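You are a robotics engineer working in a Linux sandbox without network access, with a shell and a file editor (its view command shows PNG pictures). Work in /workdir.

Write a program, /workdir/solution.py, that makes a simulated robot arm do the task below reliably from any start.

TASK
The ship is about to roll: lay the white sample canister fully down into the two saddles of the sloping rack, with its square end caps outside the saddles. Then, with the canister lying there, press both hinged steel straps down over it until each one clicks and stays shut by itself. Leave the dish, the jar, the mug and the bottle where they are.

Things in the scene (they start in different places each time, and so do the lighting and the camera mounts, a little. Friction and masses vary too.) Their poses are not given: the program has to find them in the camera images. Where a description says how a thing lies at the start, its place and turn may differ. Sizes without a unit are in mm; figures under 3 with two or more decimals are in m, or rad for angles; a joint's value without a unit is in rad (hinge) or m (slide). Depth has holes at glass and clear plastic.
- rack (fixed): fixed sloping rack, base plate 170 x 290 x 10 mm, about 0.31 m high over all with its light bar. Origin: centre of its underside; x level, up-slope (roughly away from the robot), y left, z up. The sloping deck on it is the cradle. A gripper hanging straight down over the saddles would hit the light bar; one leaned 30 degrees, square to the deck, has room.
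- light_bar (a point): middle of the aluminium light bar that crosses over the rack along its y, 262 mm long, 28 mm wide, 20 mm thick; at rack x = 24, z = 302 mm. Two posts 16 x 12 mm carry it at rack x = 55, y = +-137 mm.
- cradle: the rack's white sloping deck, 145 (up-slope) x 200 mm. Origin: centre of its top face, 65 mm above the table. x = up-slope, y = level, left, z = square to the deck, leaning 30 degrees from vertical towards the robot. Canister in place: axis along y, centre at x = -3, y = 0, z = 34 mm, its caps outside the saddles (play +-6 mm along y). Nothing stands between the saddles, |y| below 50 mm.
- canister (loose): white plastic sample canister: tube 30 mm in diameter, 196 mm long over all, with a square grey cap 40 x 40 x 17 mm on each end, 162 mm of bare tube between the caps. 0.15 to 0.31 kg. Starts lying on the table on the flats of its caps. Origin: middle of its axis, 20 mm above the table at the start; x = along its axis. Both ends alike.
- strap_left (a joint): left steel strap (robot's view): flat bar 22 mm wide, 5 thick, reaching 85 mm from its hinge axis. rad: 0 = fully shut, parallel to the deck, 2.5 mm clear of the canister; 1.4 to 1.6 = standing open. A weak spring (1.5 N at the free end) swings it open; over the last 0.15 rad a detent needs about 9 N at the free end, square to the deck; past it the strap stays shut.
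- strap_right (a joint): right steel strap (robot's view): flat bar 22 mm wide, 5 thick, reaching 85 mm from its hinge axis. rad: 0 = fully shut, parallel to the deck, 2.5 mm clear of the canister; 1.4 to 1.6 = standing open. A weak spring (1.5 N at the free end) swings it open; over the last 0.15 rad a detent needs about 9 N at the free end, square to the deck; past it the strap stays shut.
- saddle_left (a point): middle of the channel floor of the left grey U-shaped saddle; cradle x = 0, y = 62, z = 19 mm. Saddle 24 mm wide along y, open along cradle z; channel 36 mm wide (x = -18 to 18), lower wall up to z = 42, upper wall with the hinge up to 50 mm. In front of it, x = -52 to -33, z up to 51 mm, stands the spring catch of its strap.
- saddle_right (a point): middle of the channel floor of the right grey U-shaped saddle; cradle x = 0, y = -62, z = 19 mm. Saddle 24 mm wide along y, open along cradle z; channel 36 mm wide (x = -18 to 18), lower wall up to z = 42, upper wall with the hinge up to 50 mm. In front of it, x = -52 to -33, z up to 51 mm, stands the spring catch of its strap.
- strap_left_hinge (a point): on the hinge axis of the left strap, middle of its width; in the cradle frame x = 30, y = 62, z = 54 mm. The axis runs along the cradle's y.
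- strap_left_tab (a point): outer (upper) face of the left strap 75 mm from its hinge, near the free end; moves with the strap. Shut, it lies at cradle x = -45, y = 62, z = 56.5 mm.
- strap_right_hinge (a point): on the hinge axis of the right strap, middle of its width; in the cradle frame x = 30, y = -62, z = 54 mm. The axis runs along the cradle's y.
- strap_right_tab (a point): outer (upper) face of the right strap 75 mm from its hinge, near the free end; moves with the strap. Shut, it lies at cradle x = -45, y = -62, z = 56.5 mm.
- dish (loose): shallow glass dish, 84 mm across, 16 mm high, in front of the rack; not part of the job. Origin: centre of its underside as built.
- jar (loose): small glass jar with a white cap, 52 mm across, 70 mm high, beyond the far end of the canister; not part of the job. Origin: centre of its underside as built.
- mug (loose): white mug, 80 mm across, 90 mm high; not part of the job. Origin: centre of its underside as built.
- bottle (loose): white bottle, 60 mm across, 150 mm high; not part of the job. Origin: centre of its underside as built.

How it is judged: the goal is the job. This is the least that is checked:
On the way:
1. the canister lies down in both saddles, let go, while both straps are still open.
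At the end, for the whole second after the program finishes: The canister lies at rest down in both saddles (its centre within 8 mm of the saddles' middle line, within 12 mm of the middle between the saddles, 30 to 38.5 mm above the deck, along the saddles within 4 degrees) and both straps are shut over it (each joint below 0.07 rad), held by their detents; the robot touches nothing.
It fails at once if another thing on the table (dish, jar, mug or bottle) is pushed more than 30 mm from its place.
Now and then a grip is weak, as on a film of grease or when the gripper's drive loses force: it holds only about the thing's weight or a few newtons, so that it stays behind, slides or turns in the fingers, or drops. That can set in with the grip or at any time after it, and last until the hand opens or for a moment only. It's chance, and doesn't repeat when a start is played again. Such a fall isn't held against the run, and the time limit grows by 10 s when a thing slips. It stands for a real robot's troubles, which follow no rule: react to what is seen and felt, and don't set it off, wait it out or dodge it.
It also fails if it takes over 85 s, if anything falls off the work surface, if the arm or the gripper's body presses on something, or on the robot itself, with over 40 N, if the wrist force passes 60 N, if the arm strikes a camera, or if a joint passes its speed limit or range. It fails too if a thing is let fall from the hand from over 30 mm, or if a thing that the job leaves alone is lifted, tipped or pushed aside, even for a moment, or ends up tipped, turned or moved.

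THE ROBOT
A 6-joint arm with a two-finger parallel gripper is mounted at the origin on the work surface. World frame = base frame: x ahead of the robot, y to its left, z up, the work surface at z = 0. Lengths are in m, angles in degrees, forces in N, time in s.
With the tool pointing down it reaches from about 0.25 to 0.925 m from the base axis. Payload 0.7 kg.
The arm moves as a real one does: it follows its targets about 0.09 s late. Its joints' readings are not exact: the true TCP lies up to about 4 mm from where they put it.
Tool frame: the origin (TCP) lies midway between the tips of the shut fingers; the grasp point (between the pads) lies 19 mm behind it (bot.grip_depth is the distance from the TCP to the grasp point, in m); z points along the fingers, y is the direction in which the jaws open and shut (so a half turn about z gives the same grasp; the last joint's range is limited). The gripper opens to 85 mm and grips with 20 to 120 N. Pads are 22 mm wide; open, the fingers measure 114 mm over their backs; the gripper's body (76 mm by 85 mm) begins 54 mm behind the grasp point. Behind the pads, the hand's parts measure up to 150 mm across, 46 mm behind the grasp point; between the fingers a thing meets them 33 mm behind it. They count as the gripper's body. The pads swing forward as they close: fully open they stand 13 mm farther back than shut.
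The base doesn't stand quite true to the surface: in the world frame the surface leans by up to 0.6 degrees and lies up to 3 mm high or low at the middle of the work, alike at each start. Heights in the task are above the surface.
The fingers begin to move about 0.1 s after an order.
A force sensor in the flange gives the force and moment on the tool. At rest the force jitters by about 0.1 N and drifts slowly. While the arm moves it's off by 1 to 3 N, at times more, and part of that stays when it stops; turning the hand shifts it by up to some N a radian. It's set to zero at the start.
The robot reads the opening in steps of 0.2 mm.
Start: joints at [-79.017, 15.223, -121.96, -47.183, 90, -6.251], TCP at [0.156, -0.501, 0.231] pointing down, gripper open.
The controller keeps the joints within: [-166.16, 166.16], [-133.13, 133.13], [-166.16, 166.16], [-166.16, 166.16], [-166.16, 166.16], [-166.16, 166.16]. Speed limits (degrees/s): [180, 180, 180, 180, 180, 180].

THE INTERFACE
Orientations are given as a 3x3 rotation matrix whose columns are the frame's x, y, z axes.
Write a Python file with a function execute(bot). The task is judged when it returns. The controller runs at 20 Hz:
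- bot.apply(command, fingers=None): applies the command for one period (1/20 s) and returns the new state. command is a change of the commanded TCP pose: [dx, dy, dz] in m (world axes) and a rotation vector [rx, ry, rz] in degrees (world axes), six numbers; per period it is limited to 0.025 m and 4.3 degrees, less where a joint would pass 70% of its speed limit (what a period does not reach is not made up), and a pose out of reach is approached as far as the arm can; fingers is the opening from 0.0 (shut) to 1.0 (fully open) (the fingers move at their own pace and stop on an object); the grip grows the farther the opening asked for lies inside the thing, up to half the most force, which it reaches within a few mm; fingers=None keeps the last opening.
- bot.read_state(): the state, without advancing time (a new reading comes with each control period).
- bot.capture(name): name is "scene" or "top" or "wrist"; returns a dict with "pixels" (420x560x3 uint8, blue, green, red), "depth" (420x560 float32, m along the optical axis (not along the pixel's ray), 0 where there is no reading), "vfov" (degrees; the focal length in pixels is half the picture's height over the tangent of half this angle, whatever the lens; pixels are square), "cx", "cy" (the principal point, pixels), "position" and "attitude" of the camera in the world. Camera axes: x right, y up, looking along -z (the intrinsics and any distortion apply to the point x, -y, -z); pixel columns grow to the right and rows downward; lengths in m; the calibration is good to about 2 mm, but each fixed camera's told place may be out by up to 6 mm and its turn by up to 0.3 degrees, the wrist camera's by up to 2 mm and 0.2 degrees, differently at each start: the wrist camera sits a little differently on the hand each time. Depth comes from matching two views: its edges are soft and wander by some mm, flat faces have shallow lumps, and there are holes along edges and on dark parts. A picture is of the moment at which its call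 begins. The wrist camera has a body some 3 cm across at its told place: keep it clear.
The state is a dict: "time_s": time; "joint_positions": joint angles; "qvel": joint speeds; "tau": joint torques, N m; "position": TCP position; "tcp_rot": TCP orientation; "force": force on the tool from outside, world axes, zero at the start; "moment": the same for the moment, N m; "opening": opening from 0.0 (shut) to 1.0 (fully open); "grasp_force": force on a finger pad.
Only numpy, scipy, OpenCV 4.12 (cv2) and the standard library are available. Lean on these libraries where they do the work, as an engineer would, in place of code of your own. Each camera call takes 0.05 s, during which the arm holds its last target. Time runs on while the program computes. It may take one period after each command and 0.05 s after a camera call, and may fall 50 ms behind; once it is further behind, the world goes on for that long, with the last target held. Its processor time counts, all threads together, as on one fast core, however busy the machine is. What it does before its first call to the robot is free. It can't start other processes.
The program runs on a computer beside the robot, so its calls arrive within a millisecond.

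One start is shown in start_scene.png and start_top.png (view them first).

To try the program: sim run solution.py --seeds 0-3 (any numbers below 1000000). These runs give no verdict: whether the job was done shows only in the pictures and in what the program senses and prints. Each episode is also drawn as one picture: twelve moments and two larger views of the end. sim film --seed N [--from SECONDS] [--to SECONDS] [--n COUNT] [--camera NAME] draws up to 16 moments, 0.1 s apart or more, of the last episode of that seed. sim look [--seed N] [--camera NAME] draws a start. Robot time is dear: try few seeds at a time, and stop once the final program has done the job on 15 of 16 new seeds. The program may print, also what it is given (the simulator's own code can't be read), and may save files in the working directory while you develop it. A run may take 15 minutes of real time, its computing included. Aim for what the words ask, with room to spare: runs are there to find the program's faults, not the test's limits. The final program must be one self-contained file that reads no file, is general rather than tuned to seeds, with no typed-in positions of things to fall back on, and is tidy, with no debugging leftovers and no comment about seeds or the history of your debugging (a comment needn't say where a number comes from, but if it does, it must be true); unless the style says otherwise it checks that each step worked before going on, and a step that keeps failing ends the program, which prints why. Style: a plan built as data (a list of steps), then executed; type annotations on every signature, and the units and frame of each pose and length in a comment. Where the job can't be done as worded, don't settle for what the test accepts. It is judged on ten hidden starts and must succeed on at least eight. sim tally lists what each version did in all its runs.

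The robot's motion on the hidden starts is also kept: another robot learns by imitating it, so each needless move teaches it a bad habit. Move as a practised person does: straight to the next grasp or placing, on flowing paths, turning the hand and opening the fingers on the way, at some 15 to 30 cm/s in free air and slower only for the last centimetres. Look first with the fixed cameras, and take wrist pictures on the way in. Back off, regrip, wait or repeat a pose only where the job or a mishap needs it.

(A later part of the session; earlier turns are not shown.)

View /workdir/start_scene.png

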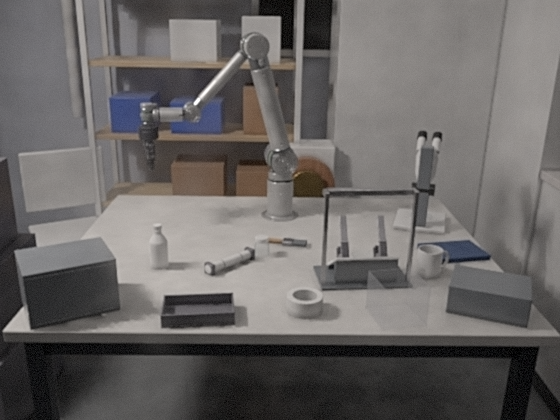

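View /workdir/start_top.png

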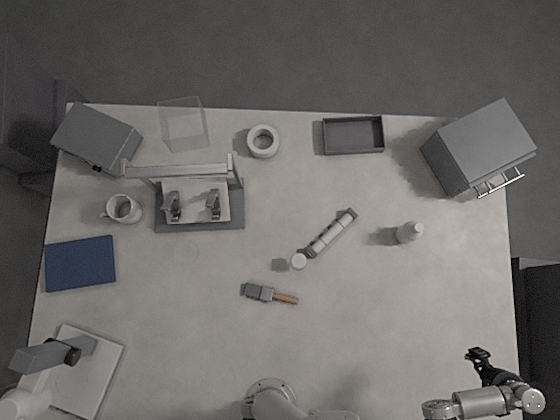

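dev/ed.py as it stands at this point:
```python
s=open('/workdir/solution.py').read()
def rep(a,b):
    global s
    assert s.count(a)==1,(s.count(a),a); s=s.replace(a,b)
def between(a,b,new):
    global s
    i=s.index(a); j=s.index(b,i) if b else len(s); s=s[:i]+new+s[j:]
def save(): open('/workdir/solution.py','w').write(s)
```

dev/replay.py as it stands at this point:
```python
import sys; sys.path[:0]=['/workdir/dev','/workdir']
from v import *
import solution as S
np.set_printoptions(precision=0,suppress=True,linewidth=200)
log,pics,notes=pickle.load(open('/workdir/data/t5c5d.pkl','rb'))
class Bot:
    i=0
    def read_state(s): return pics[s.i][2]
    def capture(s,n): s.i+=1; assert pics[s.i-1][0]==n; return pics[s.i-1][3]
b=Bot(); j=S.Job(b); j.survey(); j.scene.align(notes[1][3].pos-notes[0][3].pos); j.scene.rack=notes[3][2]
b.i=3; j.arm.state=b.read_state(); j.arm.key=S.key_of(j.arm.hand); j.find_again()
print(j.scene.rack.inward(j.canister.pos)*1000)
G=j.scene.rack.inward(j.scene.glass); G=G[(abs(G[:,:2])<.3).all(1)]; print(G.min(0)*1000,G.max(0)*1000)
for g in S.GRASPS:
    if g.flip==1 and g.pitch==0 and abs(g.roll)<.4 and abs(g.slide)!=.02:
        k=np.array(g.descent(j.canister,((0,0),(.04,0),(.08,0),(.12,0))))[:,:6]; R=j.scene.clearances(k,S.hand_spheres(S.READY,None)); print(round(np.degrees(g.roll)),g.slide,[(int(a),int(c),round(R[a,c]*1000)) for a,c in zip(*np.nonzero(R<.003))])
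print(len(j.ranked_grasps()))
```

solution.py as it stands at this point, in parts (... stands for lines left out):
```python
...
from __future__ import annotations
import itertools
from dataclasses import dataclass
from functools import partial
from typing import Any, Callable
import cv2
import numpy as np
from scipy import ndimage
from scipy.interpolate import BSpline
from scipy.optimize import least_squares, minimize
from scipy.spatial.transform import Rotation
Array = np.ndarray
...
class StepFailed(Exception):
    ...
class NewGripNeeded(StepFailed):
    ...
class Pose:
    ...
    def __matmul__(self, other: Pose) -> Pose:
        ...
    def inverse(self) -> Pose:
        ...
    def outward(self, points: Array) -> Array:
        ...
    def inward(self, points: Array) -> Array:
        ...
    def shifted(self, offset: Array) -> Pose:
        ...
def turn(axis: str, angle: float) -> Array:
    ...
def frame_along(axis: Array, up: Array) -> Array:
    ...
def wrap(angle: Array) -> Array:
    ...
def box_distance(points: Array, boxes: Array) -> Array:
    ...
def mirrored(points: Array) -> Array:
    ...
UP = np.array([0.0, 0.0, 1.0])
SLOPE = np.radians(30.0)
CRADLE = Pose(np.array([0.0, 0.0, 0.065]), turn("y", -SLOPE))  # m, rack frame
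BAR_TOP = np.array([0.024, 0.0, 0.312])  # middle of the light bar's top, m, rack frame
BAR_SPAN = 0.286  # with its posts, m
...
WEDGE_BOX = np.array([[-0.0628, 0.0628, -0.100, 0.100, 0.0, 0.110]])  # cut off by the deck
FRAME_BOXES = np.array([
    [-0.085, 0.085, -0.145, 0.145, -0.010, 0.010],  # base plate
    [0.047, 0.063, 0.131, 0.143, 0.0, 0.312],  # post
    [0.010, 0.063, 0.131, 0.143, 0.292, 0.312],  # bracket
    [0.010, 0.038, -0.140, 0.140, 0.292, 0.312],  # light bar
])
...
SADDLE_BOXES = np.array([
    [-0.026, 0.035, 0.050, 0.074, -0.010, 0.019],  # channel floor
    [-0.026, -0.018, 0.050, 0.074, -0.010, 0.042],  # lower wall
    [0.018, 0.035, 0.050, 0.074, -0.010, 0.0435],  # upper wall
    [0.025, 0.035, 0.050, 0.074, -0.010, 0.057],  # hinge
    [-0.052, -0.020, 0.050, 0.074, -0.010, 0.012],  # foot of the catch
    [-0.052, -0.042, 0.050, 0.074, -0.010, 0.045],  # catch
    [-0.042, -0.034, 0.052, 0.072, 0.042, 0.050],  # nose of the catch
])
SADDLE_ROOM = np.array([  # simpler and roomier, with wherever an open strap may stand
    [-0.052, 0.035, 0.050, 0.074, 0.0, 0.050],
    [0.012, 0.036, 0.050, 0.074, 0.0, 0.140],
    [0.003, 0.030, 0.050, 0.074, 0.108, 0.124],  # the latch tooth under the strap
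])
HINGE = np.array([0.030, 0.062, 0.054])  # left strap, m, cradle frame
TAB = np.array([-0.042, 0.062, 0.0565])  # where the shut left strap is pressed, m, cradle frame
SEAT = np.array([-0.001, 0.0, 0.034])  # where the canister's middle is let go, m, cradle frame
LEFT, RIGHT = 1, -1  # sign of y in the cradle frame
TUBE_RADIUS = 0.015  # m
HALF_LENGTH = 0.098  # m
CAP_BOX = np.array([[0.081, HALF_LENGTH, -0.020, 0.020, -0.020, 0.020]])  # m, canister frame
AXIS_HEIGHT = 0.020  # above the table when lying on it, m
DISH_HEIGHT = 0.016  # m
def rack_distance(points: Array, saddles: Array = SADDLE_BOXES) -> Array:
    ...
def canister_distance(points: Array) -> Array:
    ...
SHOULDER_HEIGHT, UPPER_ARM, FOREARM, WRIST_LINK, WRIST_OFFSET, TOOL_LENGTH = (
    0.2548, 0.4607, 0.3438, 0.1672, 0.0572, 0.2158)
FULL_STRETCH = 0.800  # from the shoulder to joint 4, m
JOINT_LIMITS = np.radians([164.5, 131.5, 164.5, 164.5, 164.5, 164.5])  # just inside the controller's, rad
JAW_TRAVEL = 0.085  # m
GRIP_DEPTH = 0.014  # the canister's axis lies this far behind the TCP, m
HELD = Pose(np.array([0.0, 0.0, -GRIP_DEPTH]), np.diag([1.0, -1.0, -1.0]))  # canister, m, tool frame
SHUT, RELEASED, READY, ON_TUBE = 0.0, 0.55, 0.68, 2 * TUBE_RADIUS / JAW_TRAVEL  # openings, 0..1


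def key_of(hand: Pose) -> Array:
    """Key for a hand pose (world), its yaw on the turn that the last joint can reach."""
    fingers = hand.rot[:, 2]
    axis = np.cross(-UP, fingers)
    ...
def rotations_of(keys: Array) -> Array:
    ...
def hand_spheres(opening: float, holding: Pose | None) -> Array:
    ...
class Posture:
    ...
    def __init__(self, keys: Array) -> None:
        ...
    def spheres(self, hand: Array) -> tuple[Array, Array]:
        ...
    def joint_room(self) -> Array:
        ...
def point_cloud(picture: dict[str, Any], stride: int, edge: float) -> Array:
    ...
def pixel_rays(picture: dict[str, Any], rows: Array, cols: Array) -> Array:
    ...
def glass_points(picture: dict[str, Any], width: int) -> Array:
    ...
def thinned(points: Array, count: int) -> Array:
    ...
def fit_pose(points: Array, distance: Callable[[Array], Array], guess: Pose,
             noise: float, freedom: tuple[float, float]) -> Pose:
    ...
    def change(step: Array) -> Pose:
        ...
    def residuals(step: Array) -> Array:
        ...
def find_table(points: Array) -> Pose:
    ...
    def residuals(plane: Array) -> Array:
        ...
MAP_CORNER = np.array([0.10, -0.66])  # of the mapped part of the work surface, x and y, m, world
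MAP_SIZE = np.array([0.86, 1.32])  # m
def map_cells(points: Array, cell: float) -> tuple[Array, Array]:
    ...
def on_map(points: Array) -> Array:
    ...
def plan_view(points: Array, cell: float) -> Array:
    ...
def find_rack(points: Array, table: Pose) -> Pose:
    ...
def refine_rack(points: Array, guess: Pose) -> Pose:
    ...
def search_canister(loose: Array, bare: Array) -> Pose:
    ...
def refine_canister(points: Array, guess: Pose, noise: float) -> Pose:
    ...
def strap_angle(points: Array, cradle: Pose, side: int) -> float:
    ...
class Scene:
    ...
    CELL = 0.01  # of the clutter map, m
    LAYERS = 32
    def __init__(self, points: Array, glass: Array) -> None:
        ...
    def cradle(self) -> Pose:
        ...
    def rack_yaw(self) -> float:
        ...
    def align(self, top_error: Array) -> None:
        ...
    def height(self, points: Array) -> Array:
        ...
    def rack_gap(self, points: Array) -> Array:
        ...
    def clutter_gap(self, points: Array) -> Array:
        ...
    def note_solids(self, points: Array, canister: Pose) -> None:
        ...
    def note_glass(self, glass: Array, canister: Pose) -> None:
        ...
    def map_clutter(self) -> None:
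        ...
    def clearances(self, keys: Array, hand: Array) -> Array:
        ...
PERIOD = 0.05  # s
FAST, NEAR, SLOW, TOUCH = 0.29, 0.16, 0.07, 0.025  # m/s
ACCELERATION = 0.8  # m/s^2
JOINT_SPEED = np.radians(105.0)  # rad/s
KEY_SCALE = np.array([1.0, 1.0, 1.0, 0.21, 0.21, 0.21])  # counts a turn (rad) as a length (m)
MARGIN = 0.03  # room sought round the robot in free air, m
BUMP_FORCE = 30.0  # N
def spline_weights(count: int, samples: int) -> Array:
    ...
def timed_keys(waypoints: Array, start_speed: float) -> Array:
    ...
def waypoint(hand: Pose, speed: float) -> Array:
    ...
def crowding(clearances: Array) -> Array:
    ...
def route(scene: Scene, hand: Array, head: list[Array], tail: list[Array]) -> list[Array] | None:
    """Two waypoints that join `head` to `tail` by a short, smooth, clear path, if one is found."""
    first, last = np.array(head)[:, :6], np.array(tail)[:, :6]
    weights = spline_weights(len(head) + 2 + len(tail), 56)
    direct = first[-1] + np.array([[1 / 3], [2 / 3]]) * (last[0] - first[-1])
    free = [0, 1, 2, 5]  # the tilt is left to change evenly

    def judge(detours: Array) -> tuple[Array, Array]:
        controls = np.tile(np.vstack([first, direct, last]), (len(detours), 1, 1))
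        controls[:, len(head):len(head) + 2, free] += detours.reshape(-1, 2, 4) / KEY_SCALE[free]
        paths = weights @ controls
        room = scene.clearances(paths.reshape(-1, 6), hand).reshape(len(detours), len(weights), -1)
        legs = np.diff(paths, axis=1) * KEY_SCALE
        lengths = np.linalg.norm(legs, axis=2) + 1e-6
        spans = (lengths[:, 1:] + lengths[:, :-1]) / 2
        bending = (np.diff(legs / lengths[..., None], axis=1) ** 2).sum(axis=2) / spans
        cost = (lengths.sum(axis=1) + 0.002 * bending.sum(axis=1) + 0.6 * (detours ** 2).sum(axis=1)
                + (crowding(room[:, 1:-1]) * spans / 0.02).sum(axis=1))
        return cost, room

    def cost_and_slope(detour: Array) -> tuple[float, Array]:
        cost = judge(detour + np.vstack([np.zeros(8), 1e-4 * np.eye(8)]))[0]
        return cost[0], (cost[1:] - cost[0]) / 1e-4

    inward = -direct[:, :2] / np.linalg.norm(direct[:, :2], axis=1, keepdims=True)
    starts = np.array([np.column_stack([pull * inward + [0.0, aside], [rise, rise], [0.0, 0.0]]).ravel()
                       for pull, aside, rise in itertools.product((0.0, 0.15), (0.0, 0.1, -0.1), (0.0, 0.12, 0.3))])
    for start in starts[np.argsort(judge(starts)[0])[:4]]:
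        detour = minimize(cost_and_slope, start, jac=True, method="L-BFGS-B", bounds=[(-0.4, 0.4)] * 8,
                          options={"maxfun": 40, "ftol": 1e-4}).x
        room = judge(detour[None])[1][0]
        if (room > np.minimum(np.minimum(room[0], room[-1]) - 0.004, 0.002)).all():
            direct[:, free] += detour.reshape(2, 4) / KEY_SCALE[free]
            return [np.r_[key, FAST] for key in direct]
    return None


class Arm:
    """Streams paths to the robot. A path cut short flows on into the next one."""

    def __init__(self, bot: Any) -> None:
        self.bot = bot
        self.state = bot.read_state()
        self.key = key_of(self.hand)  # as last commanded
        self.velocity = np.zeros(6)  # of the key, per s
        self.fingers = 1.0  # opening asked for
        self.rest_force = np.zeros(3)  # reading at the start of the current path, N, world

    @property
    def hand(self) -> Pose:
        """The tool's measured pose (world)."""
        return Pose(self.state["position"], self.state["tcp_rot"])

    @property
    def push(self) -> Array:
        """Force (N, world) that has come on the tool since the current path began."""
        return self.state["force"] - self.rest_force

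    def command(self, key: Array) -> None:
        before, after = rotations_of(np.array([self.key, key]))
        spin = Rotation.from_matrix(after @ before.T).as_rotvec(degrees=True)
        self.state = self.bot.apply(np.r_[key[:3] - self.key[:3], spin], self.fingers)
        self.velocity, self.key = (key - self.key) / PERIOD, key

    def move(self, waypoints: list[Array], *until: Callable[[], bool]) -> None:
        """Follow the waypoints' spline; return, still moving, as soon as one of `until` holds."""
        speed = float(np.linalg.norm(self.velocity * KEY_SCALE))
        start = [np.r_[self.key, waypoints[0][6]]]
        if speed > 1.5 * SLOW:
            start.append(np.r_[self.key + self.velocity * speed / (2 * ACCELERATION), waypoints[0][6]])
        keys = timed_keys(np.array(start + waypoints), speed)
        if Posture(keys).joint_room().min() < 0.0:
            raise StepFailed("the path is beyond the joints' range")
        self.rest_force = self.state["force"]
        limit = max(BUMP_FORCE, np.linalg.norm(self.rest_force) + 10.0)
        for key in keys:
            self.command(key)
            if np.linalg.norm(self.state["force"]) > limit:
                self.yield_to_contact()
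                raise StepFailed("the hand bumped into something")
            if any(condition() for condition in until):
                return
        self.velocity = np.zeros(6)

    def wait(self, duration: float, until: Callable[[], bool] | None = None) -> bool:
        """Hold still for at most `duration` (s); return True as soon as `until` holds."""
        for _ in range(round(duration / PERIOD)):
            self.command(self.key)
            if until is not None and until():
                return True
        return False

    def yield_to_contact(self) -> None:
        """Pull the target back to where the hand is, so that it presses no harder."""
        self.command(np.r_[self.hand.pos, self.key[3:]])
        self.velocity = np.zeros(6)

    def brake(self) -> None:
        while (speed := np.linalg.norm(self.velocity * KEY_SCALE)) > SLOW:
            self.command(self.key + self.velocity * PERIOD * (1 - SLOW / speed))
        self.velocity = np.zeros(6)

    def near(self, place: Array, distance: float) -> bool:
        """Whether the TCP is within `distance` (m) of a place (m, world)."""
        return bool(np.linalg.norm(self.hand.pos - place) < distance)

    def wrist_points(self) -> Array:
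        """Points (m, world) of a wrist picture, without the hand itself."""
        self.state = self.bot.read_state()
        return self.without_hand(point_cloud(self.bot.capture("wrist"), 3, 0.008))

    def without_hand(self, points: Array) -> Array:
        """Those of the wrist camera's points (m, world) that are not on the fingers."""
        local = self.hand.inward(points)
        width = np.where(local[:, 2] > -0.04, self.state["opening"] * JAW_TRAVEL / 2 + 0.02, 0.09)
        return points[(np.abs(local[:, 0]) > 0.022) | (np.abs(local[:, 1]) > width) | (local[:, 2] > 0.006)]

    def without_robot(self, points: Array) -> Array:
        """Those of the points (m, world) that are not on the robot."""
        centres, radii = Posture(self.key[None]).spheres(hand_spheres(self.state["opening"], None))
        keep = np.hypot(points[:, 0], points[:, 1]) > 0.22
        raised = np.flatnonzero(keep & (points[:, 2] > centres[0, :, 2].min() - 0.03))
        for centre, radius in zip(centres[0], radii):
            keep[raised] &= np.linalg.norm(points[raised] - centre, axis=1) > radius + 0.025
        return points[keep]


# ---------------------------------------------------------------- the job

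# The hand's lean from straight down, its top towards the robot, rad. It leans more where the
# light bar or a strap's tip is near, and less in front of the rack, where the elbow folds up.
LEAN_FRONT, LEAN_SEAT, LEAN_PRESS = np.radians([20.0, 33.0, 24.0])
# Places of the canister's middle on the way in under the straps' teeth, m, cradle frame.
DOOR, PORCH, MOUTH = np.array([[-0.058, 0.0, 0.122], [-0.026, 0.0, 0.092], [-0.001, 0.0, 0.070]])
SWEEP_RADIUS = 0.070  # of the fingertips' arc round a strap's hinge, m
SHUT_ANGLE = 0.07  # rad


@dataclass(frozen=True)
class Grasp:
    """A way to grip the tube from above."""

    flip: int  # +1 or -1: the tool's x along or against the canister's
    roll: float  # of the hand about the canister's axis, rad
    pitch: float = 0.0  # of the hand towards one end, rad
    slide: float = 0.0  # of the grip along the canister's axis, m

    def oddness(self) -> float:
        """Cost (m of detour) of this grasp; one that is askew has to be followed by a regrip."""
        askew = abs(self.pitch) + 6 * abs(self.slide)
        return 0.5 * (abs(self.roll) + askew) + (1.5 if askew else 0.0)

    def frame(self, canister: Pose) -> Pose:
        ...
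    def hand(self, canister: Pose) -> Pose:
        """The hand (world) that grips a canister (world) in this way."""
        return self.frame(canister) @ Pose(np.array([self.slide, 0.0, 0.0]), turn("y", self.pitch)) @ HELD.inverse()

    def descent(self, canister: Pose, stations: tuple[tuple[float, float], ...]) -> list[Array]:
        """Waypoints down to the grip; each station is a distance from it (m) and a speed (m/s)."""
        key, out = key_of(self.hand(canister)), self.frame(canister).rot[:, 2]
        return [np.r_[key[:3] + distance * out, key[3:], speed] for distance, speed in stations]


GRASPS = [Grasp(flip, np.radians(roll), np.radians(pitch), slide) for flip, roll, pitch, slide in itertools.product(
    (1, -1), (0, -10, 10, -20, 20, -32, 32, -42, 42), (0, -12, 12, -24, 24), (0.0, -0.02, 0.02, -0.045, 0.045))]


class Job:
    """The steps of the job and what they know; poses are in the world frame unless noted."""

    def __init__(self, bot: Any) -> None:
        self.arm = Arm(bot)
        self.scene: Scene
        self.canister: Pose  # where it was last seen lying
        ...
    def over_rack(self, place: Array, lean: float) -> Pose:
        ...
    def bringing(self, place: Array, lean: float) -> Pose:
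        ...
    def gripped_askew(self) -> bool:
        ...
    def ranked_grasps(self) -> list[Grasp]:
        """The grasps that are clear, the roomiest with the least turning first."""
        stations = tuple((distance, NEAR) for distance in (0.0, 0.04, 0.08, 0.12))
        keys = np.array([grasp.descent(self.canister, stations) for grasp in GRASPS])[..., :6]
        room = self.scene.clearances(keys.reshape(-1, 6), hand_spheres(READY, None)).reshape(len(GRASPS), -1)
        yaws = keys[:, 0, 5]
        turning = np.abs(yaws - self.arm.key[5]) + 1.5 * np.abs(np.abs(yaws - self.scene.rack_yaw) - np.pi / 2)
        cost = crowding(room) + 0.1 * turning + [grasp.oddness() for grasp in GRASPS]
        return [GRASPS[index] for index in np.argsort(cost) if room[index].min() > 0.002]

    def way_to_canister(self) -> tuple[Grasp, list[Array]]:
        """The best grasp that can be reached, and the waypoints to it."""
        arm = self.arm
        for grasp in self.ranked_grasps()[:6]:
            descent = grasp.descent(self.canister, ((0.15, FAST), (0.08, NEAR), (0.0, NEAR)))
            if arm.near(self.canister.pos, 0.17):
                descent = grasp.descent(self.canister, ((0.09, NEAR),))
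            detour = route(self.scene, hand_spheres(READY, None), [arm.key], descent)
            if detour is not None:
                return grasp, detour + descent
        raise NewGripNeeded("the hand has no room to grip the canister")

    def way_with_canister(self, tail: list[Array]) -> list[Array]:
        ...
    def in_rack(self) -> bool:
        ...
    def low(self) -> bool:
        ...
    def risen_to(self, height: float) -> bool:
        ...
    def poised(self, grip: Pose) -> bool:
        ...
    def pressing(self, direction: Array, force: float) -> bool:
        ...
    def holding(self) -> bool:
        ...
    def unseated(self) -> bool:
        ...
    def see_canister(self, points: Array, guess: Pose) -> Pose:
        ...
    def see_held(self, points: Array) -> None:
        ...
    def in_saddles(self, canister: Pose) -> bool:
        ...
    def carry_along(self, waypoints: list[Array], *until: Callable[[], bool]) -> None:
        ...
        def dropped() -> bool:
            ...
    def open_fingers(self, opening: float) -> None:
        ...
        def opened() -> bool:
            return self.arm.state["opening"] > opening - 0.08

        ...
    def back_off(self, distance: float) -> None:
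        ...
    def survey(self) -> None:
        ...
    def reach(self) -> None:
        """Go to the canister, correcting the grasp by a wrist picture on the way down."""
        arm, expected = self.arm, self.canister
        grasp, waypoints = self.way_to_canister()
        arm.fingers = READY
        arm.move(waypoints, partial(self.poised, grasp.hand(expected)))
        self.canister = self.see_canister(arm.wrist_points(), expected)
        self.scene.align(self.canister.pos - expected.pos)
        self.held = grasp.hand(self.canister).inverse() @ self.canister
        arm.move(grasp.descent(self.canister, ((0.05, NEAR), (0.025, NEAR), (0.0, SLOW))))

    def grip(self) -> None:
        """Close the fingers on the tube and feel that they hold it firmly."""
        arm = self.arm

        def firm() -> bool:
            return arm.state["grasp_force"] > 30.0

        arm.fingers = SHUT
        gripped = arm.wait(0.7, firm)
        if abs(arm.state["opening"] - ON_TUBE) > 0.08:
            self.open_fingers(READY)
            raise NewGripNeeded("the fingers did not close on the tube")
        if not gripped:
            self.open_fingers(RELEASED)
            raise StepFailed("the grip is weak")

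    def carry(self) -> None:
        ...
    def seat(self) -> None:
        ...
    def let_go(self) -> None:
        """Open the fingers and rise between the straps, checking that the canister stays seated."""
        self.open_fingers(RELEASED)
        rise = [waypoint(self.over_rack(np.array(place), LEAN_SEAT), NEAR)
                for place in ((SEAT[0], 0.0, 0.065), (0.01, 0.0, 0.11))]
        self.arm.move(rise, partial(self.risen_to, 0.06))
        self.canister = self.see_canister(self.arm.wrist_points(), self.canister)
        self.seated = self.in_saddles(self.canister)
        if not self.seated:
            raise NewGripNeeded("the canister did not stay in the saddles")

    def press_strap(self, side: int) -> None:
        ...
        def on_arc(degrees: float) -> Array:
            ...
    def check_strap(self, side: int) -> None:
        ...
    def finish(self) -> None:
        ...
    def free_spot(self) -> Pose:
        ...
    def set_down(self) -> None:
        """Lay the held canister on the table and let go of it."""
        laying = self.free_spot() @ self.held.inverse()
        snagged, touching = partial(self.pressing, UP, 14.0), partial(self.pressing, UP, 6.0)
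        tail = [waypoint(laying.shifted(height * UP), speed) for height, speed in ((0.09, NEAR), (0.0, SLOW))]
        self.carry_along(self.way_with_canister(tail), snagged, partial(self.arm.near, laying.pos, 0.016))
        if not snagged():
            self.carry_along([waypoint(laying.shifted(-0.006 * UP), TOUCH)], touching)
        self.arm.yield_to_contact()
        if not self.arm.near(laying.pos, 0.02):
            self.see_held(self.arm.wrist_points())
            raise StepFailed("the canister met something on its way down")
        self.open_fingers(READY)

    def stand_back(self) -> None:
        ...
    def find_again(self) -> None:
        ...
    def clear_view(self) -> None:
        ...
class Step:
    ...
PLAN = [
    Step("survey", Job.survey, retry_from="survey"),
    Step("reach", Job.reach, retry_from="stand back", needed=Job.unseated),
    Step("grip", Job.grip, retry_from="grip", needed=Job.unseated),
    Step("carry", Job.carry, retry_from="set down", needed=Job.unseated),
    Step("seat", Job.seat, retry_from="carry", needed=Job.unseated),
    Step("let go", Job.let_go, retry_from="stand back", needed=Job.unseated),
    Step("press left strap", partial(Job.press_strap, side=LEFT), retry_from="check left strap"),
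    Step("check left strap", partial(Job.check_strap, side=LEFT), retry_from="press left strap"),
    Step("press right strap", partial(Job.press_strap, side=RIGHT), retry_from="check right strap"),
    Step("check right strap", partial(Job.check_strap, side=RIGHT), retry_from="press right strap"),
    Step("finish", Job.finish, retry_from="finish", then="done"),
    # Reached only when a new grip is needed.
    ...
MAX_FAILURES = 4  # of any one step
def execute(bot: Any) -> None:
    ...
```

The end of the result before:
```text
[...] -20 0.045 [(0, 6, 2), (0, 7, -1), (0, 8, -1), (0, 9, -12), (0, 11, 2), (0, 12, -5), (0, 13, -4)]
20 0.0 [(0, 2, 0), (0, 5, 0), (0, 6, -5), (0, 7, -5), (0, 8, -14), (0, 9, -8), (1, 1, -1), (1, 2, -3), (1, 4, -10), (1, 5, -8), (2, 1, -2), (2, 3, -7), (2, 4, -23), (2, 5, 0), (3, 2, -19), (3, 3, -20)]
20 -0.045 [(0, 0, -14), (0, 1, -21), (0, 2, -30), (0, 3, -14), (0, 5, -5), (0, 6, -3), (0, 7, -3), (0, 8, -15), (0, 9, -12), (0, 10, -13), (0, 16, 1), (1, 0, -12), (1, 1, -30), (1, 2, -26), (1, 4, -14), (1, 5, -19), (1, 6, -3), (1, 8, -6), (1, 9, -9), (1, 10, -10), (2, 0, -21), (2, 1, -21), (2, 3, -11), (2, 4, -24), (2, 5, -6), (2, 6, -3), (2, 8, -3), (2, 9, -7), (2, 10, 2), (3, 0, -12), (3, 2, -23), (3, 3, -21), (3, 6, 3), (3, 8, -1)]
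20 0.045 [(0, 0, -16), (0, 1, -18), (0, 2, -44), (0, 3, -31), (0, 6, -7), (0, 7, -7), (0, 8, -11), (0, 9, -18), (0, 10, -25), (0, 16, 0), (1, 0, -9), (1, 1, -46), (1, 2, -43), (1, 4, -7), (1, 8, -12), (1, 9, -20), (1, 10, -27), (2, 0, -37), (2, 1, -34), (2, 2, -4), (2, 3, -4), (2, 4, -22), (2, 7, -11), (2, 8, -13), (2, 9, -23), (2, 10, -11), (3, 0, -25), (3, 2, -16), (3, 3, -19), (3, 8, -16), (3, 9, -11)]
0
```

```bash
cd /workdir; python3 - <<'E'
import sys; sys.path.insert(0,'dev')
from ed import *
rep("""    slide: float = 0.0  # of the grip along the canister's axis, m
""","""    slide: float = 0.0  # of the grip along the canister's axis, m
    opening: float = READY  # of the fingers on the way down, 0..1
    shallow: float = 0.0  # by how much the fingers stop short of the usual depth, m
""")
rep("return 0.5 * (abs(self.roll) + askew) + (1.5 if askew else 0.0)","return 0.5 * (abs(self.roll) + askew) + (1.5 if askew else 0.0) + (1.2 if self.shallow else 0.0)")
rep("""        return self.frame(canister) @ Pose(np.array([self.slide, 0.0, 0.0]), turn("y", self.pitch)) @ HELD.inverse()""","""        pads = Pose(np.array([self.slide, 0.0, self.shallow]), turn("y", self.pitch))
        return self.frame(canister) @ pads @ HELD.inverse()""")
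between("GRASPS = [","class Job:",'''ROLLS = np.radians([0, -10, 10, -20, 20, -32, 32, -42, 42])
PITCHES = np.radians([0, -12, 12, -24, 24])
SLIDES = (0.0, -0.02, 0.02, -0.045, 0.045)  # m
GRASPS = ([Grasp(*choice) for choice in itertools.product((1, -1), ROLLS, PITCHES, SLIDES)]
          + [Grasp(*choice, opening=NARROW, shallow=0.006)
             for choice in itertools.product((1, -1), ROLLS, (0.0,), SLIDES)])


''')
rep("SHUT, RELEASED, READY, ON_TUBE = 0.0, 0.55, 0.68, 2 * TUBE_RADIUS / JAW_TRAVEL  # openings, 0..1","SHUT, ON_TUBE, NARROW, RELEASED, READY = 0.0, 2 * TUBE_RADIUS / JAW_TRAVEL, 0.46, 0.55, 0.68  # openings, 0..1")
rep("""        room = self.scene.clearances(keys.reshape(-1, 6), hand_spheres(READY, None)).reshape(len(GRASPS), -1)
""","""        wide, narrow = (self.scene.clearances(keys.reshape(-1, 6), hand_spheres(opening, None)).reshape(len(keys), -1)
                        for opening in (READY, NARROW))
        room = np.where([[grasp.opening == READY] for grasp in GRASPS], wide, narrow)
""")
rep("detour = route(self.scene, hand_spheres(READY, None), [arm.key], descent)","detour = route(self.scene, hand_spheres(grasp.opening, None), [arm.key], descent)")
rep("        arm.fingers = READY\n        arm.move(waypoints","        arm.fingers = grasp.opening\n        arm.move(waypoints")
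rep("""            self.open_fingers(READY)
            raise NewGripNeeded("the fingers did not close""","""            self.open_fingers(RELEASED)
            raise NewGripNeeded("the fingers did not close""")
rep("""            self.open_fingers(RELEASED)
            raise StepFailed("the grip is weak")""","""            self.open_fingers(NARROW)
            raise StepFailed("the grip is weak")""")
rep("> opening - 0.08","> opening - 0.04")
rep("""        self.open_fingers(READY)

    def stand_back""","""        self.open_fingers(RELEASED)

    def stand_back""")
rep("""        self.open_fingers(READY)
        if self.low():""","""        self.open_fingers(RELEASED)
        if self.low():""")
save()
E
python3 dev/replay.py | tail -1; awk 'length>120{print FNR": "length}' solution.py; sim run dev/fb.py --seeds 6; sed -n '555,1000p' solution.py
```

```text
18
935: 121
seed 6: ran (19.16 s, 0.81 s of it while the program computed)
  peaks (forces smoothed over 0.04 s; joint_speed as a share of its limit): {'wrist_N': 10.21, 'joint_speed': 0.44}
  printed:
    6.5 s: 'carry' failed: the canister is not where it was expected
    17.9 s: the canister is seated and both straps are shut.
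    /workdir/data/t4881.pkl straps [-0.018, -0.001]
    survey 0.0 rack [490.7 186.2  -0.6] can [ 559.1 -114.5   20.5]
    carry 6.3417 rack [489.4 194.6   1.2] can [ 557.7 -106.1   22.3]
    carry 6.3417 held [  0.   0. -14.] [-0.  0.] at [-54.5 -13.7 124.8]
    find again 7.4417 at [-102.3   -2.2   13.6] z 28 [-8.1 99.5 -6. ]
    carry 9.9083 rack [490.8 192.2   3.3] can [395.7 195.3  29.4]
    carry 9.9083 held [ 0.5  0.8 -8.8] [-0.  -0.1] at [-73.3  -1.8  90.8]
    seat 11.6083 held [ 1.2  0.8 -8.8] [ 0.  -0.1] at [-0.5 -0.9 34. ]
    let go 12.3583 at [-3.7 -0.3 33.9] z 96 [ 5.4 99.9 -0. ]
seed 6 drawn, picture: /workdir/pics/film_23_6.png
1 run
    weights = spline_weights(len(head) + 2 + len(tail), 56)
    direct = first[-1] + np.array([[1 / 3], [2 / 3]]) * (last[0] - first[-1])
    free = [0, 1, 2, 5]  # the tilt is left to change evenly

    def judge(detours: Array) -> tuple[Array, Array]:
        controls = np.tile(np.vstack([first, direct, last]), (len(detours), 1, 1))
        controls[:, len(head):len(head) + 2, free] += detours.reshape(-1, 2, 4) / KEY_SCALE[free]
        paths = weights @ controls
        room = scene.clearances(paths.reshape(-1, 6), hand).reshape(len(detours), len(weights), -1)
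        legs = np.diff(paths, axis=1) * KEY_SCALE
        lengths = np.linalg.norm(legs, axis=2) + 1e-6
        spans = (lengths[:, 1:] + lengths[:, :-1]) / 2
        bending = (np.diff(legs / lengths[..., None], axis=1) ** 2).sum(axis=2) / spans
        cost = (lengths.sum(axis=1) + 0.002 * bending.sum(axis=1) + 0.6 * (detours ** 2).sum(axis=1)
                + (crowding(room[:, 1:-1]) * spans / 0.02).sum(axis=1))
        return cost, room

    def cost_and_slope(detour: Array) -> tuple[float, Array]:
        cost = judge(detour + np.vstack([np.zeros(8), 1e-4 * np.eye(8)]))[0]
        return cost[0], (cost[1:] - cost[0]) / 1e-4

    inward = -direct[:, :2] / np.linalg.norm(direct[:, :2], axis=1, keepdims=True)
    starts = np.array([np.column_stack([pull * inward + [0.0, aside], [rise, rise], [0.0, 0.0]]).ravel()
                       for pull, aside, rise in itertools.product((0.0, 0.15), (0.0, 0.1, -0.1), (0.0, 0.12, 0.3))])
    for start in starts[np.argsort(judge(starts)[0])[:4]]:
        detour = minimize(cost_and_slope, start, jac=True, method="L-BFGS-B", bounds=[(-0.4, 0.4)] * 8,
                          options={"maxfun": 40, "ftol": 1e-4}).x
        room = judge(detour[None])[1][0]
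        if (room > np.minimum(np.minimum(room[0], room[-1]) - 0.004, 0.002)).all():
            direct[:, free] += detour.reshape(2, 4) / KEY_SCALE[free]
            return [np.r_[key, FAST] for key in direct]
    return None


class Arm:
    """Streams paths to the robot. A path cut short flows on into the next one."""

    def __init__(self, bot: Any) -> None:
        self.bot = bot
        self.state = bot.read_state()
        self.key = key_of(self.hand)  # as last commanded
        self.velocity = np.zeros(6)  # of the key, per s
        self.fingers = 1.0  # opening asked for
        self.rest_force = np.zeros(3)  # reading at the start of the current path, N, world

    @property
    def hand(self) -> Pose:
        """The tool's measured pose (world)."""
        return Pose(self.state["position"], self.state["tcp_rot"])

    @property
    def push(self) -> Array:
        """Force (N, world) that has come on the tool since the current path began."""
        return self.state["force"] - self.rest_force

    def command(self, key: Array) -> None:
        before, after = rotations_of(np.array([self.key, key]))
        spin = Rotation.from_matrix(after @ before.T).as_rotvec(degrees=True)
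        self.state = self.bot.apply(np.r_[key[:3] - self.key[:3], spin], self.fingers)
        self.velocity, self.key = (key - self.key) / PERIOD, key

    def move(self, waypoints: list[Array], *until: Callable[[], bool]) -> None:
        """Follow the waypoints' spline; return, still moving, as soon as one of `until` holds."""
        speed = float(np.linalg.norm(self.velocity * KEY_SCALE))
        start = [np.r_[self.key, waypoints[0][6]]]
        if speed > 1.5 * SLOW:
            start.append(np.r_[self.key + self.velocity * speed / (2 * ACCELERATION), waypoints[0][6]])
        keys = timed_keys(np.array(start + waypoints), speed)
        if Posture(keys).joint_room().min() < 0.0:
            raise StepFailed("the path is beyond the joints' range")
        self.rest_force = self.state["force"]
        limit = max(BUMP_FORCE, np.linalg.norm(self.rest_force) + 10.0)
        for key in keys:
            self.command(key)
            if np.linalg.norm(self.state["force"]) > limit:
                self.yield_to_contact()
                raise StepFailed("the hand bumped into something")
            if any(condition() for condition in until):
                return
        self.velocity = np.zeros(6)

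    def wait(self, duration: float, until: Callable[[], bool] | None = None) -> bool:
        """Hold still for at most `duration` (s); return True as soon as `until` holds."""
        for _ in range(round(duration / PERIOD)):
            self.command(self.key)
            if until is not None and until():
                return True
        return False

    def yield_to_contact(self) -> None:
        """Pull the target back to where the hand is, so that it presses no harder."""
        self.command(np.r_[self.hand.pos, self.key[3:]])
        self.velocity = np.zeros(6)

    def brake(self) -> None:
        while (speed := np.linalg.norm(self.velocity * KEY_SCALE)) > SLOW:
            self.command(self.key + self.velocity * PERIOD * (1 - SLOW / speed))
        self.velocity = np.zeros(6)

    def near(self, place: Array, distance: float) -> bool:
        """Whether the TCP is within `distance` (m) of a place (m, world)."""
        return bool(np.linalg.norm(self.hand.pos - place) < distance)

    def wrist_points(self) -> Array:
        """Points (m, world) of a wrist picture, without the hand itself."""
        self.state = self.bot.read_state()
        return self.without_hand(point_cloud(self.bot.capture("wrist"), 3, 0.008))

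    def without_hand(self, points: Array) -> Array:
        """Those of the wrist camera's points (m, world) that are not on the fingers."""
        local = self.hand.inward(points)
        width = np.where(local[:, 2] > -0.04, self.state["opening"] * JAW_TRAVEL / 2 + 0.02, 0.09)
        return points[(np.abs(local[:, 0]) > 0.022) | (np.abs(local[:, 1]) > width) | (local[:, 2] > 0.006)]

    def without_robot(self, points: Array) -> Array:
        """Those of the points (m, world) that are not on the robot."""
        centres, radii = Posture(self.key[None]).spheres(hand_spheres(self.state["opening"], None))
        keep = np.hypot(points[:, 0], points[:, 1]) > 0.22
        raised = np.flatnonzero(keep & (points[:, 2] > centres[0, :, 2].min() - 0.03))
        for centre, radius in zip(centres[0], radii):
            keep[raised] &= np.linalg.norm(points[raised] - centre, axis=1) > radius + 0.025
        return points[keep]


# ---------------------------------------------------------------- the job

# The hand's lean from straight down, its top towards the robot, rad. It leans more where the
# light bar or a strap's tip is near, and less in front of the rack, where the elbow folds up.
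LEAN_FRONT, LEAN_SEAT, LEAN_PRESS = np.radians([20.0, 33.0, 24.0])
# Places of the canister's middle on the way in under the straps' teeth, m, cradle frame.
DOOR, PORCH, MOUTH = np.array([[-0.058, 0.0, 0.122], [-0.026, 0.0, 0.092], [-0.001, 0.0, 0.070]])
SWEEP_RADIUS = 0.070  # of the fingertips' arc round a strap's hinge, m
SHUT_ANGLE = 0.07  # rad


@dataclass(frozen=True)
class Grasp:
    """A way to grip the tube from above."""

    flip: int  # +1 or -1: the tool's x along or against the canister's
    roll: float  # of the hand about the canister's axis, rad
    pitch: float = 0.0  # of the hand towards one end, rad
    slide: float = 0.0  # of the grip along the canister's axis, m
    opening: float = READY  # of the fingers on the way down, 0..1
    shallow: float = 0.0  # by how much the fingers stop short of the usual depth, m

    def oddness(self) -> float:
        """Cost (m of detour) of this grasp; one that is askew has to be followed by a regrip."""
        askew = abs(self.pitch) + 6 * abs(self.slide)
        return 0.5 * (abs(self.roll) + askew) + (1.5 if askew else 0.0) + (1.2 if self.shallow else 0.0)

    def frame(self, canister: Pose) -> Pose:
        """The canister's frame (world) turned so that its z is the way out for the hand."""
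        return Pose(canister.pos, frame_along(self.flip * canister.rot[:, 0], UP) @ turn("x", self.roll))

    def hand(self, canister: Pose) -> Pose:
        """The hand (world) that grips a canister (world) in this way."""
        pads = Pose(np.array([self.slide, 0.0, self.shallow]), turn("y", self.pitch))
        return self.frame(canister) @ pads @ HELD.inverse()

    def descent(self, canister: Pose, stations: tuple[tuple[float, float], ...]) -> list[Array]:
        """Waypoints down to the grip; each station is a distance from it (m) and a speed (m/s)."""
        key, out = key_of(self.hand(canister)), self.frame(canister).rot[:, 2]
        return [np.r_[key[:3] + distance * out, key[3:], speed] for distance, speed in stations]


ROLLS = np.radians([0, -10, 10, -20, 20, -32, 32, -42, 42])
PITCHES = np.radians([0, -12, 12, -24, 24])
SLIDES = (0.0, -0.02, 0.02, -0.045, 0.045)  # m
GRASPS = ([Grasp(*choice) for choice in itertools.product((1, -1), ROLLS, PITCHES, SLIDES)]
          + [Grasp(*choice, opening=NARROW, shallow=0.006)
             for choice in itertools.product((1, -1), ROLLS, (0.0,), SLIDES)])


class Job:
    """The steps of the job and what they know; poses are in the world frame unless noted."""

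    def __init__(self, bot: Any) -> None:
        self.arm = Arm(bot)
        self.scene: Scene
        self.canister: Pose  # where it was last seen lying
        self.held = HELD  # the canister in the tool frame
        self.seated = False  # whether it was seen lying in the saddles, let go
        self.camera_side = LEFT  # where the wrist camera is when the hand is over the rack

    # Poses of the hand.

    def over_rack(self, place: Array, lean: float) -> Pose:
        """Hand with its TCP at `place` (m, cradle frame), leaning by `lean` (rad)."""
        upright = np.array([[0, self.camera_side, 0], [self.camera_side, 0, 0], [0, 0, -1.0]])
        return Pose(self.scene.cradle.outward(place), self.scene.rack.rot @ turn("y", -lean) @ upright)

    def bringing(self, place: Array, lean: float) -> Pose:
        """Hand that holds the canister along the saddles with its middle at `place` (m, cradle frame)."""
        axis = self.held.rot[:, 0]
        held = Pose(self.held.pos, frame_along(axis * np.sign(axis[0]), -UP))
        return self.over_rack(place, lean) @ Pose(np.zeros(3), HELD.rot) @ held.inverse()

    def gripped_askew(self) -> bool:
        """Whether the canister sits too crookedly in the hand for the hand to fit between the straps."""
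        body = self.held.inward(np.array([[0.0, 0.0, -0.09], [0.0, 0.0, -0.14]]))
        return bool(np.abs(body[:, 0]).max() > 0.009 or not -0.03 < self.held.pos[2] < -0.003)

    def ranked_grasps(self) -> list[Grasp]:
        """The grasps that are clear, the roomiest with the least turning first."""
        stations = tuple((distance, NEAR) for distance in (0.0, 0.04, 0.08, 0.12))
        keys = np.array([grasp.descent(self.canister, stations) for grasp in GRASPS])[..., :6]
        wide, narrow = (self.scene.clearances(keys.reshape(-1, 6), hand_spheres(opening, None)).reshape(len(keys), -1)
                        for opening in (READY, NARROW))
        room = np.where([[grasp.opening == READY] for grasp in GRASPS], wide, narrow)
        yaws = keys[:, 0, 5]
        turning = np.abs(yaws - self.arm.key[5]) + 1.5 * np.abs(np.abs(yaws - self.scene.rack_yaw) - np.pi / 2)
        cost = crowding(room) + 0.1 * turning + [grasp.oddness() for grasp in GRASPS]
        return [GRASPS[index] for index in np.argsort(cost) if room[index].min() > 0.002]

    def way_to_canister(self) -> tuple[Grasp, list[Array]]:
        """The best grasp that can be reached, and the waypoints to it."""
        arm = self.arm
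        for grasp in self.ranked_grasps()[:6]:
            descent = grasp.descent(self.canister, ((0.15, FAST), (0.08, NEAR), (0.0, NEAR)))
            if arm.near(self.canister.pos, 0.17):
                descent = grasp.descent(self.canister, ((0.09, NEAR),))
            detour = route(self.scene, hand_spheres(grasp.opening, None), [arm.key], descent)
            if detour is not None:
                return grasp, detour + descent
        raise NewGripNeeded("the hand has no room to grip the canister")

    def way_with_canister(self, tail: list[Array]) -> list[Array]:
        """Waypoints that lift the canister off whatever it lies on and lead into `tail`."""
        arm, lift = self.arm, []
        if self.low():
            out = frame_along((arm.hand @ self.held).rot[:, 0], -arm.hand.rot[:, 2])[:, 2]
            rise = np.r_[(0.05 if self.in_rack() else 0.12) * out, 0.0, 0.0, 0.0]
            lift = [np.r_[arm.key + 0.4 * rise, NEAR], np.r_[arm.key + rise, FAST]]
        detour = route(self.scene, hand_spheres(ON_TUBE, self.held), [np.r_[arm.key, NEAR]] + lift, tail)
        if detour is None:
            raise StepFailed("there is no clear path for the canister")
        return lift + detour + tail

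    # Sensing.

    def in_rack(self) -> bool:
        """Whether the TCP is down between the straps."""
        local = self.scene.cradle.inward(self.arm.hand.pos)
        return bool(abs(local[0]) < 0.06 and abs(local[1]) < 0.08 and local[2] < 0.07)

    def low(self) -> bool:
        """Whether the TCP is near the table or down in the rack."""
        return bool(self.scene.height(self.arm.hand.pos) < 0.07) or self.in_rack()

    def risen_to(self, height: float) -> bool:
        """Whether the TCP is over `height` (m) above the deck."""
        return bool(self.scene.cradle.inward(self.arm.hand.pos)[2] > height)

    def poised(self, grip: Pose) -> bool:
        """Whether the hand is near a grip pose and in line with it, so that the wrist camera sees the canister."""
        local = grip.inverse() @ self.arm.hand
        return bool(-local.pos[2] < 0.11 and np.hypot(*local.pos[:2]) < 0.05 and local.rot[0, 0] > 0.98)

    def pressing(self, direction: Array, force: float) -> bool:
        """Whether the tool is pushed along a unit vector (world) by over `force` (N)."""
        return bool(self.arm.push @ direction > force)

    def holding(self) -> bool:
        return self.arm.fingers == SHUT and self.arm.state["opening"] > ON_TUBE - 0.1

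    def unseated(self) -> bool:
        return not self.seated

    def see_canister(self, points: Array, guess: Pose) -> Pose:
        """The canister near `guess`, from wrist camera points (m, world)."""
        points = thinned(points[np.linalg.norm(points - guess.pos, axis=1) < 0.135], 6000)
        points = points[self.scene.height(points) > 0.014]
        return refine_canister(points[rack_distance(self.scene.rack.inward(points)) > 0.004], guess, 0.001)

    def see_held(self, points: Array) -> None:
        """Measure how the canister sits in the hand, from wrist camera points (m, world)."""
        hand = self.arm.hand
        near = thinned(points[np.linalg.norm(points - hand.pos, axis=1) < 0.11], 1500)
        near = near[rack_distance(self.scene.rack.inward(near)) > 0.004]
        guesses = [hand @ HELD @ Pose(np.zeros(3), turn("y", pivot)) @ HELD.inverse() @ self.held
                   for pivot in np.radians([0, -10, 10, -20, 20, -30, 30, -40, 40])]
        support = [(np.abs(canister_distance(guess.inward(near))) < 0.006).sum() for guess in guesses]
        self.held = hand.inverse() @ self.see_canister(points, guesses[np.argmax(support)])

    def in_saddles(self, canister: Pose) -> bool:
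        """Whether a canister lies down in both saddles with its caps outside them."""
        local = self.scene.cradle.inverse() @ canister
        return bool((np.abs(local.pos - SEAT) < [0.006, 0.009, 0.0035]).all()
                    and abs(local.rot[1, 0]) > np.cos(np.radians(3.0)))

    # Moves shared by the steps.

    def carry_along(self, waypoints: list[Array], *until: Callable[[], bool]) -> None:
        """Move as `Arm.move` does, but fail at once if the canister leaves the fingers."""
        def dropped() -> bool:
            return not self.holding()

        self.arm.move(waypoints, dropped, *until)
        if dropped():
            raise NewGripNeeded("the canister slipped out of the fingers")

    def open_fingers(self, opening: float) -> None:
        """Open to `opening` (0..1) and wait until the fingers are nearly there."""
        def opened() -> bool:
            return self.arm.state["opening"] > opening - 0.04

        self.arm.fingers = opening
        if not self.arm.wait(1.0, opened):
            raise StepFailed("the fingers did not open")

    def back_off(self, distance: float) -> None:
        """Draw the hand back along its fingers by `distance` (m)."""
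        self.arm.move([np.r_[self.arm.key[:3] - distance * self.arm.hand.rot[:, 2], self.arm.key[3:], NEAR]])

    # The steps.

    def survey(self) -> None:
        """Find the table, the rack, the canister and the clutter with the top camera."""
        picture = self.arm.bot.capture("top")
        points = self.arm.without_robot(on_map(point_cloud(picture, 1, 0.06)))
        self.scene = scene = Scene(points, glass_points(picture, 5))
        heights = scene.height(points)
        low = points[(heights > 0.012) & (heights < 0.052)]
        low = low[scene.rack_gap(low) > 0.008]
        guess = search_canister(low[scene.height(low) > 0.024], points[heights < 0.01])
        seen = refine_canister(low, guess, 0.003)
        lying = frame_along(np.cross(seen.rot[:, 1], scene.table.rot[:, 2]), scene.table.rot[:, 2])
        self.canister = Pose(seen.pos + (AXIS_HEIGHT - scene.height(seen.pos)) * UP, lying)
        scene.note_solids(points, self.canister)

    def reach(self) -> None:
        """Go to the canister, correcting the grasp by a wrist picture on the way down."""
        arm, expected = self.arm, self.canister
        grasp, waypoints = self.way_to_canister()
        arm.fingers = grasp.opening
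        arm.move(waypoints, partial(self.poised, grasp.hand(expected)))
        self.canister = self.see_canister(arm.wrist_points(), expected)
        self.scene.align(self.canister.pos - expected.pos)
        self.held = grasp.hand(self.canister).inverse() @ self.canister
        arm.move(grasp.descent(self.canister, ((0.05, NEAR), (0.025, NEAR), (0.0, SLOW))))

    def grip(self) -> None:
        """Close the fingers on the tube and feel that they hold it firmly."""
        arm = self.arm

        def firm() -> bool:
            return arm.state["grasp_force"] > 30.0

        arm.fingers = SHUT
        gripped = arm.wait(0.7, firm)
        if abs(arm.state["opening"] - ON_TUBE) > 0.08:
            self.open_fingers(RELEASED)
            raise NewGripNeeded("the fingers did not close on the tube")
        if not gripped:
            self.open_fingers(NARROW)
            raise StepFailed("the grip is weak")

    def carry(self) -> None:
        """Bring the canister before the saddles, measuring the rack and the grip on the way in."""
        arm = self.arm
        if self.gripped_askew():
            raise NewGripNeeded("the grip is too far askew for the rack")
        self.camera_side = LEFT if arm.key[5] > self.scene.rack_yaw else RIGHT
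        tail = [waypoint(self.bringing(DOOR, LEAN_FRONT), NEAR), waypoint(self.bringing(PORCH, SLOPE), NEAR)]
        if self.in_rack():
            self.carry_along([waypoint(self.bringing(MOUTH + 0.01 * UP, LEAN_SEAT), SLOW), tail[1], tail[0]])
        else:
            self.carry_along(self.way_with_canister(tail), partial(arm.near, tail[-1][:3], 0.05))
        points = arm.wrist_points()
        self.see_held(points)
        if self.gripped_askew():
            raise NewGripNeeded("the canister has slid or turned in the fingers")
        self.scene.rack = refine_rack(points, self.scene.rack)

    def seat(self) -> None:
        """Lower the canister into the saddles until they carry it, and see that it is down."""
        arm, normal = self.arm, self.scene.cradle.rot[:, 2]
        snagged, touching = partial(self.pressing, normal, 9.0), partial(self.pressing, normal, 6.0)
        way_in = [waypoint(self.bringing(place, lean), speed) for place, lean, speed in (
            (PORCH, SLOPE, NEAR), (MOUTH, LEAN_SEAT, 0.1), (SEAT + 0.02 * UP, LEAN_SEAT, SLOW), (SEAT, LEAN_SEAT, SLOW))]
        self.carry_along(way_in, snagged, partial(arm.near, way_in[-1][:3], 0.014))
        if not snagged():
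            self.carry_along([waypoint(self.bringing(SEAT - 0.002 * UP, LEAN_SEAT), TOUCH)], touching)
        if touching():
            arm.yield_to_contact()
        self.see_held(arm.wrist_points())
        self.canister = arm.hand @ self.held
        if not self.in_saddles(self.canister):
            raise StepFailed("the canister did not go down into the saddles")

    def let_go(self) -> None:
        """Open the fingers and rise between the straps, checking that the canister stays seated."""
        self.open_fingers(RELEASED)
        rise = [waypoint(self.over_rack(np.array(place), LEAN_SEAT), NEAR)
                for place in ((SEAT[0], 0.0, 0.065), (0.01, 0.0, 0.11))]
        self.arm.move(rise, partial(self.risen_to, 0.06))
        self.canister = self.see_canister(self.arm.wrist_points(), self.canister)
        self.seated = self.in_saddles(self.canister)
        if not self.seated:
            raise NewGripNeeded("the canister did not stay in the saddles")

    def press_strap(self, side: int) -> None:
        """Reach behind a strap with shut fingers, sweep it down and press it through its detent."""
        arm = self.arm
        hinge, tab = HINGE * [1, side, 1], TAB * [1, side, 1]

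        def on_arc(degrees: float) -> Array:
            return hinge + SWEEP_RADIUS * np.array([-np.cos(np.radians(degrees)), 0.0, np.sin(np.radians(degrees))])

        stations = [  # TCP (m, cradle frame), lean (rad), speed (m/s)
            ((0.025, 0.0, 0.108), LEAN_SEAT, FAST),
            ((0.058, side * 0.015, 0.120), LEAN_SEAT, NEAR),
            ((0.060, side * 0.056, 0.122), LEAN_SEAT, NEAR),
            (on_arc(103), LEAN_SEAT, NEAR),
            (on_arc(80), LEAN_SEAT, NEAR),
            (on_arc(58), SLOPE, NEAR),
            (on_arc(36), LEAN_PRESS, NEAR),
            (tab + 0.022 * UP, LEAN_PRESS, SLOW),
            (tab, LEAN_PRESS, SLOW),
        ]
        if side * self.scene.cradle.inward(arm.hand.pos)[1] > 0.02:  # first get out from over this strap
            stations.insert(0, ((-0.03, 0.0, 0.105), SLOPE, NEAR))
        sweep = [waypoint(self.over_rack(np.array(place), lean), speed) for place, lean, speed in stations]
        arm.fingers = SHUT
        arm.move(sweep, partial(arm.near, sweep[-1][:3], 0.018))
        bottom = [waypoint(self.over_rack(tab - 0.0015 * UP, LEAN_PRESS), TOUCH)]
        bottomed = partial(self.pressing, self.scene.cradle.rot[:, 2], 5.0)
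        arm.move(bottom, partial(arm.near, sweep[-1][:3], 0.005))  # through the detent
        arm.move(bottom, bottomed)
        if bottomed():
            arm.yield_to_contact()

    def check_strap(self, side: int) -> None:
        """Lift off a strap and see that it stays shut by itself."""
        rise = [waypoint(self.over_rack(np.array(place), LEAN_PRESS), NEAR)
                for place in ((TAB[0], side * TAB[1], 0.085), (-0.025, side * 0.04, 0.115))]
        self.arm.move(rise, partial(self.risen_to, 0.085))
        angle = strap_angle(self.arm.wrist_points(), self.scene.cradle, side)
        if angle > SHUT_ANGLE:
            raise StepFailed(f"the strap stands open by {angle:.2f} rad")

    def finish(self) -> None:
        """Come to rest clear of the rack."""
        self.arm.brake()
        self.arm.wait(0.15)
```

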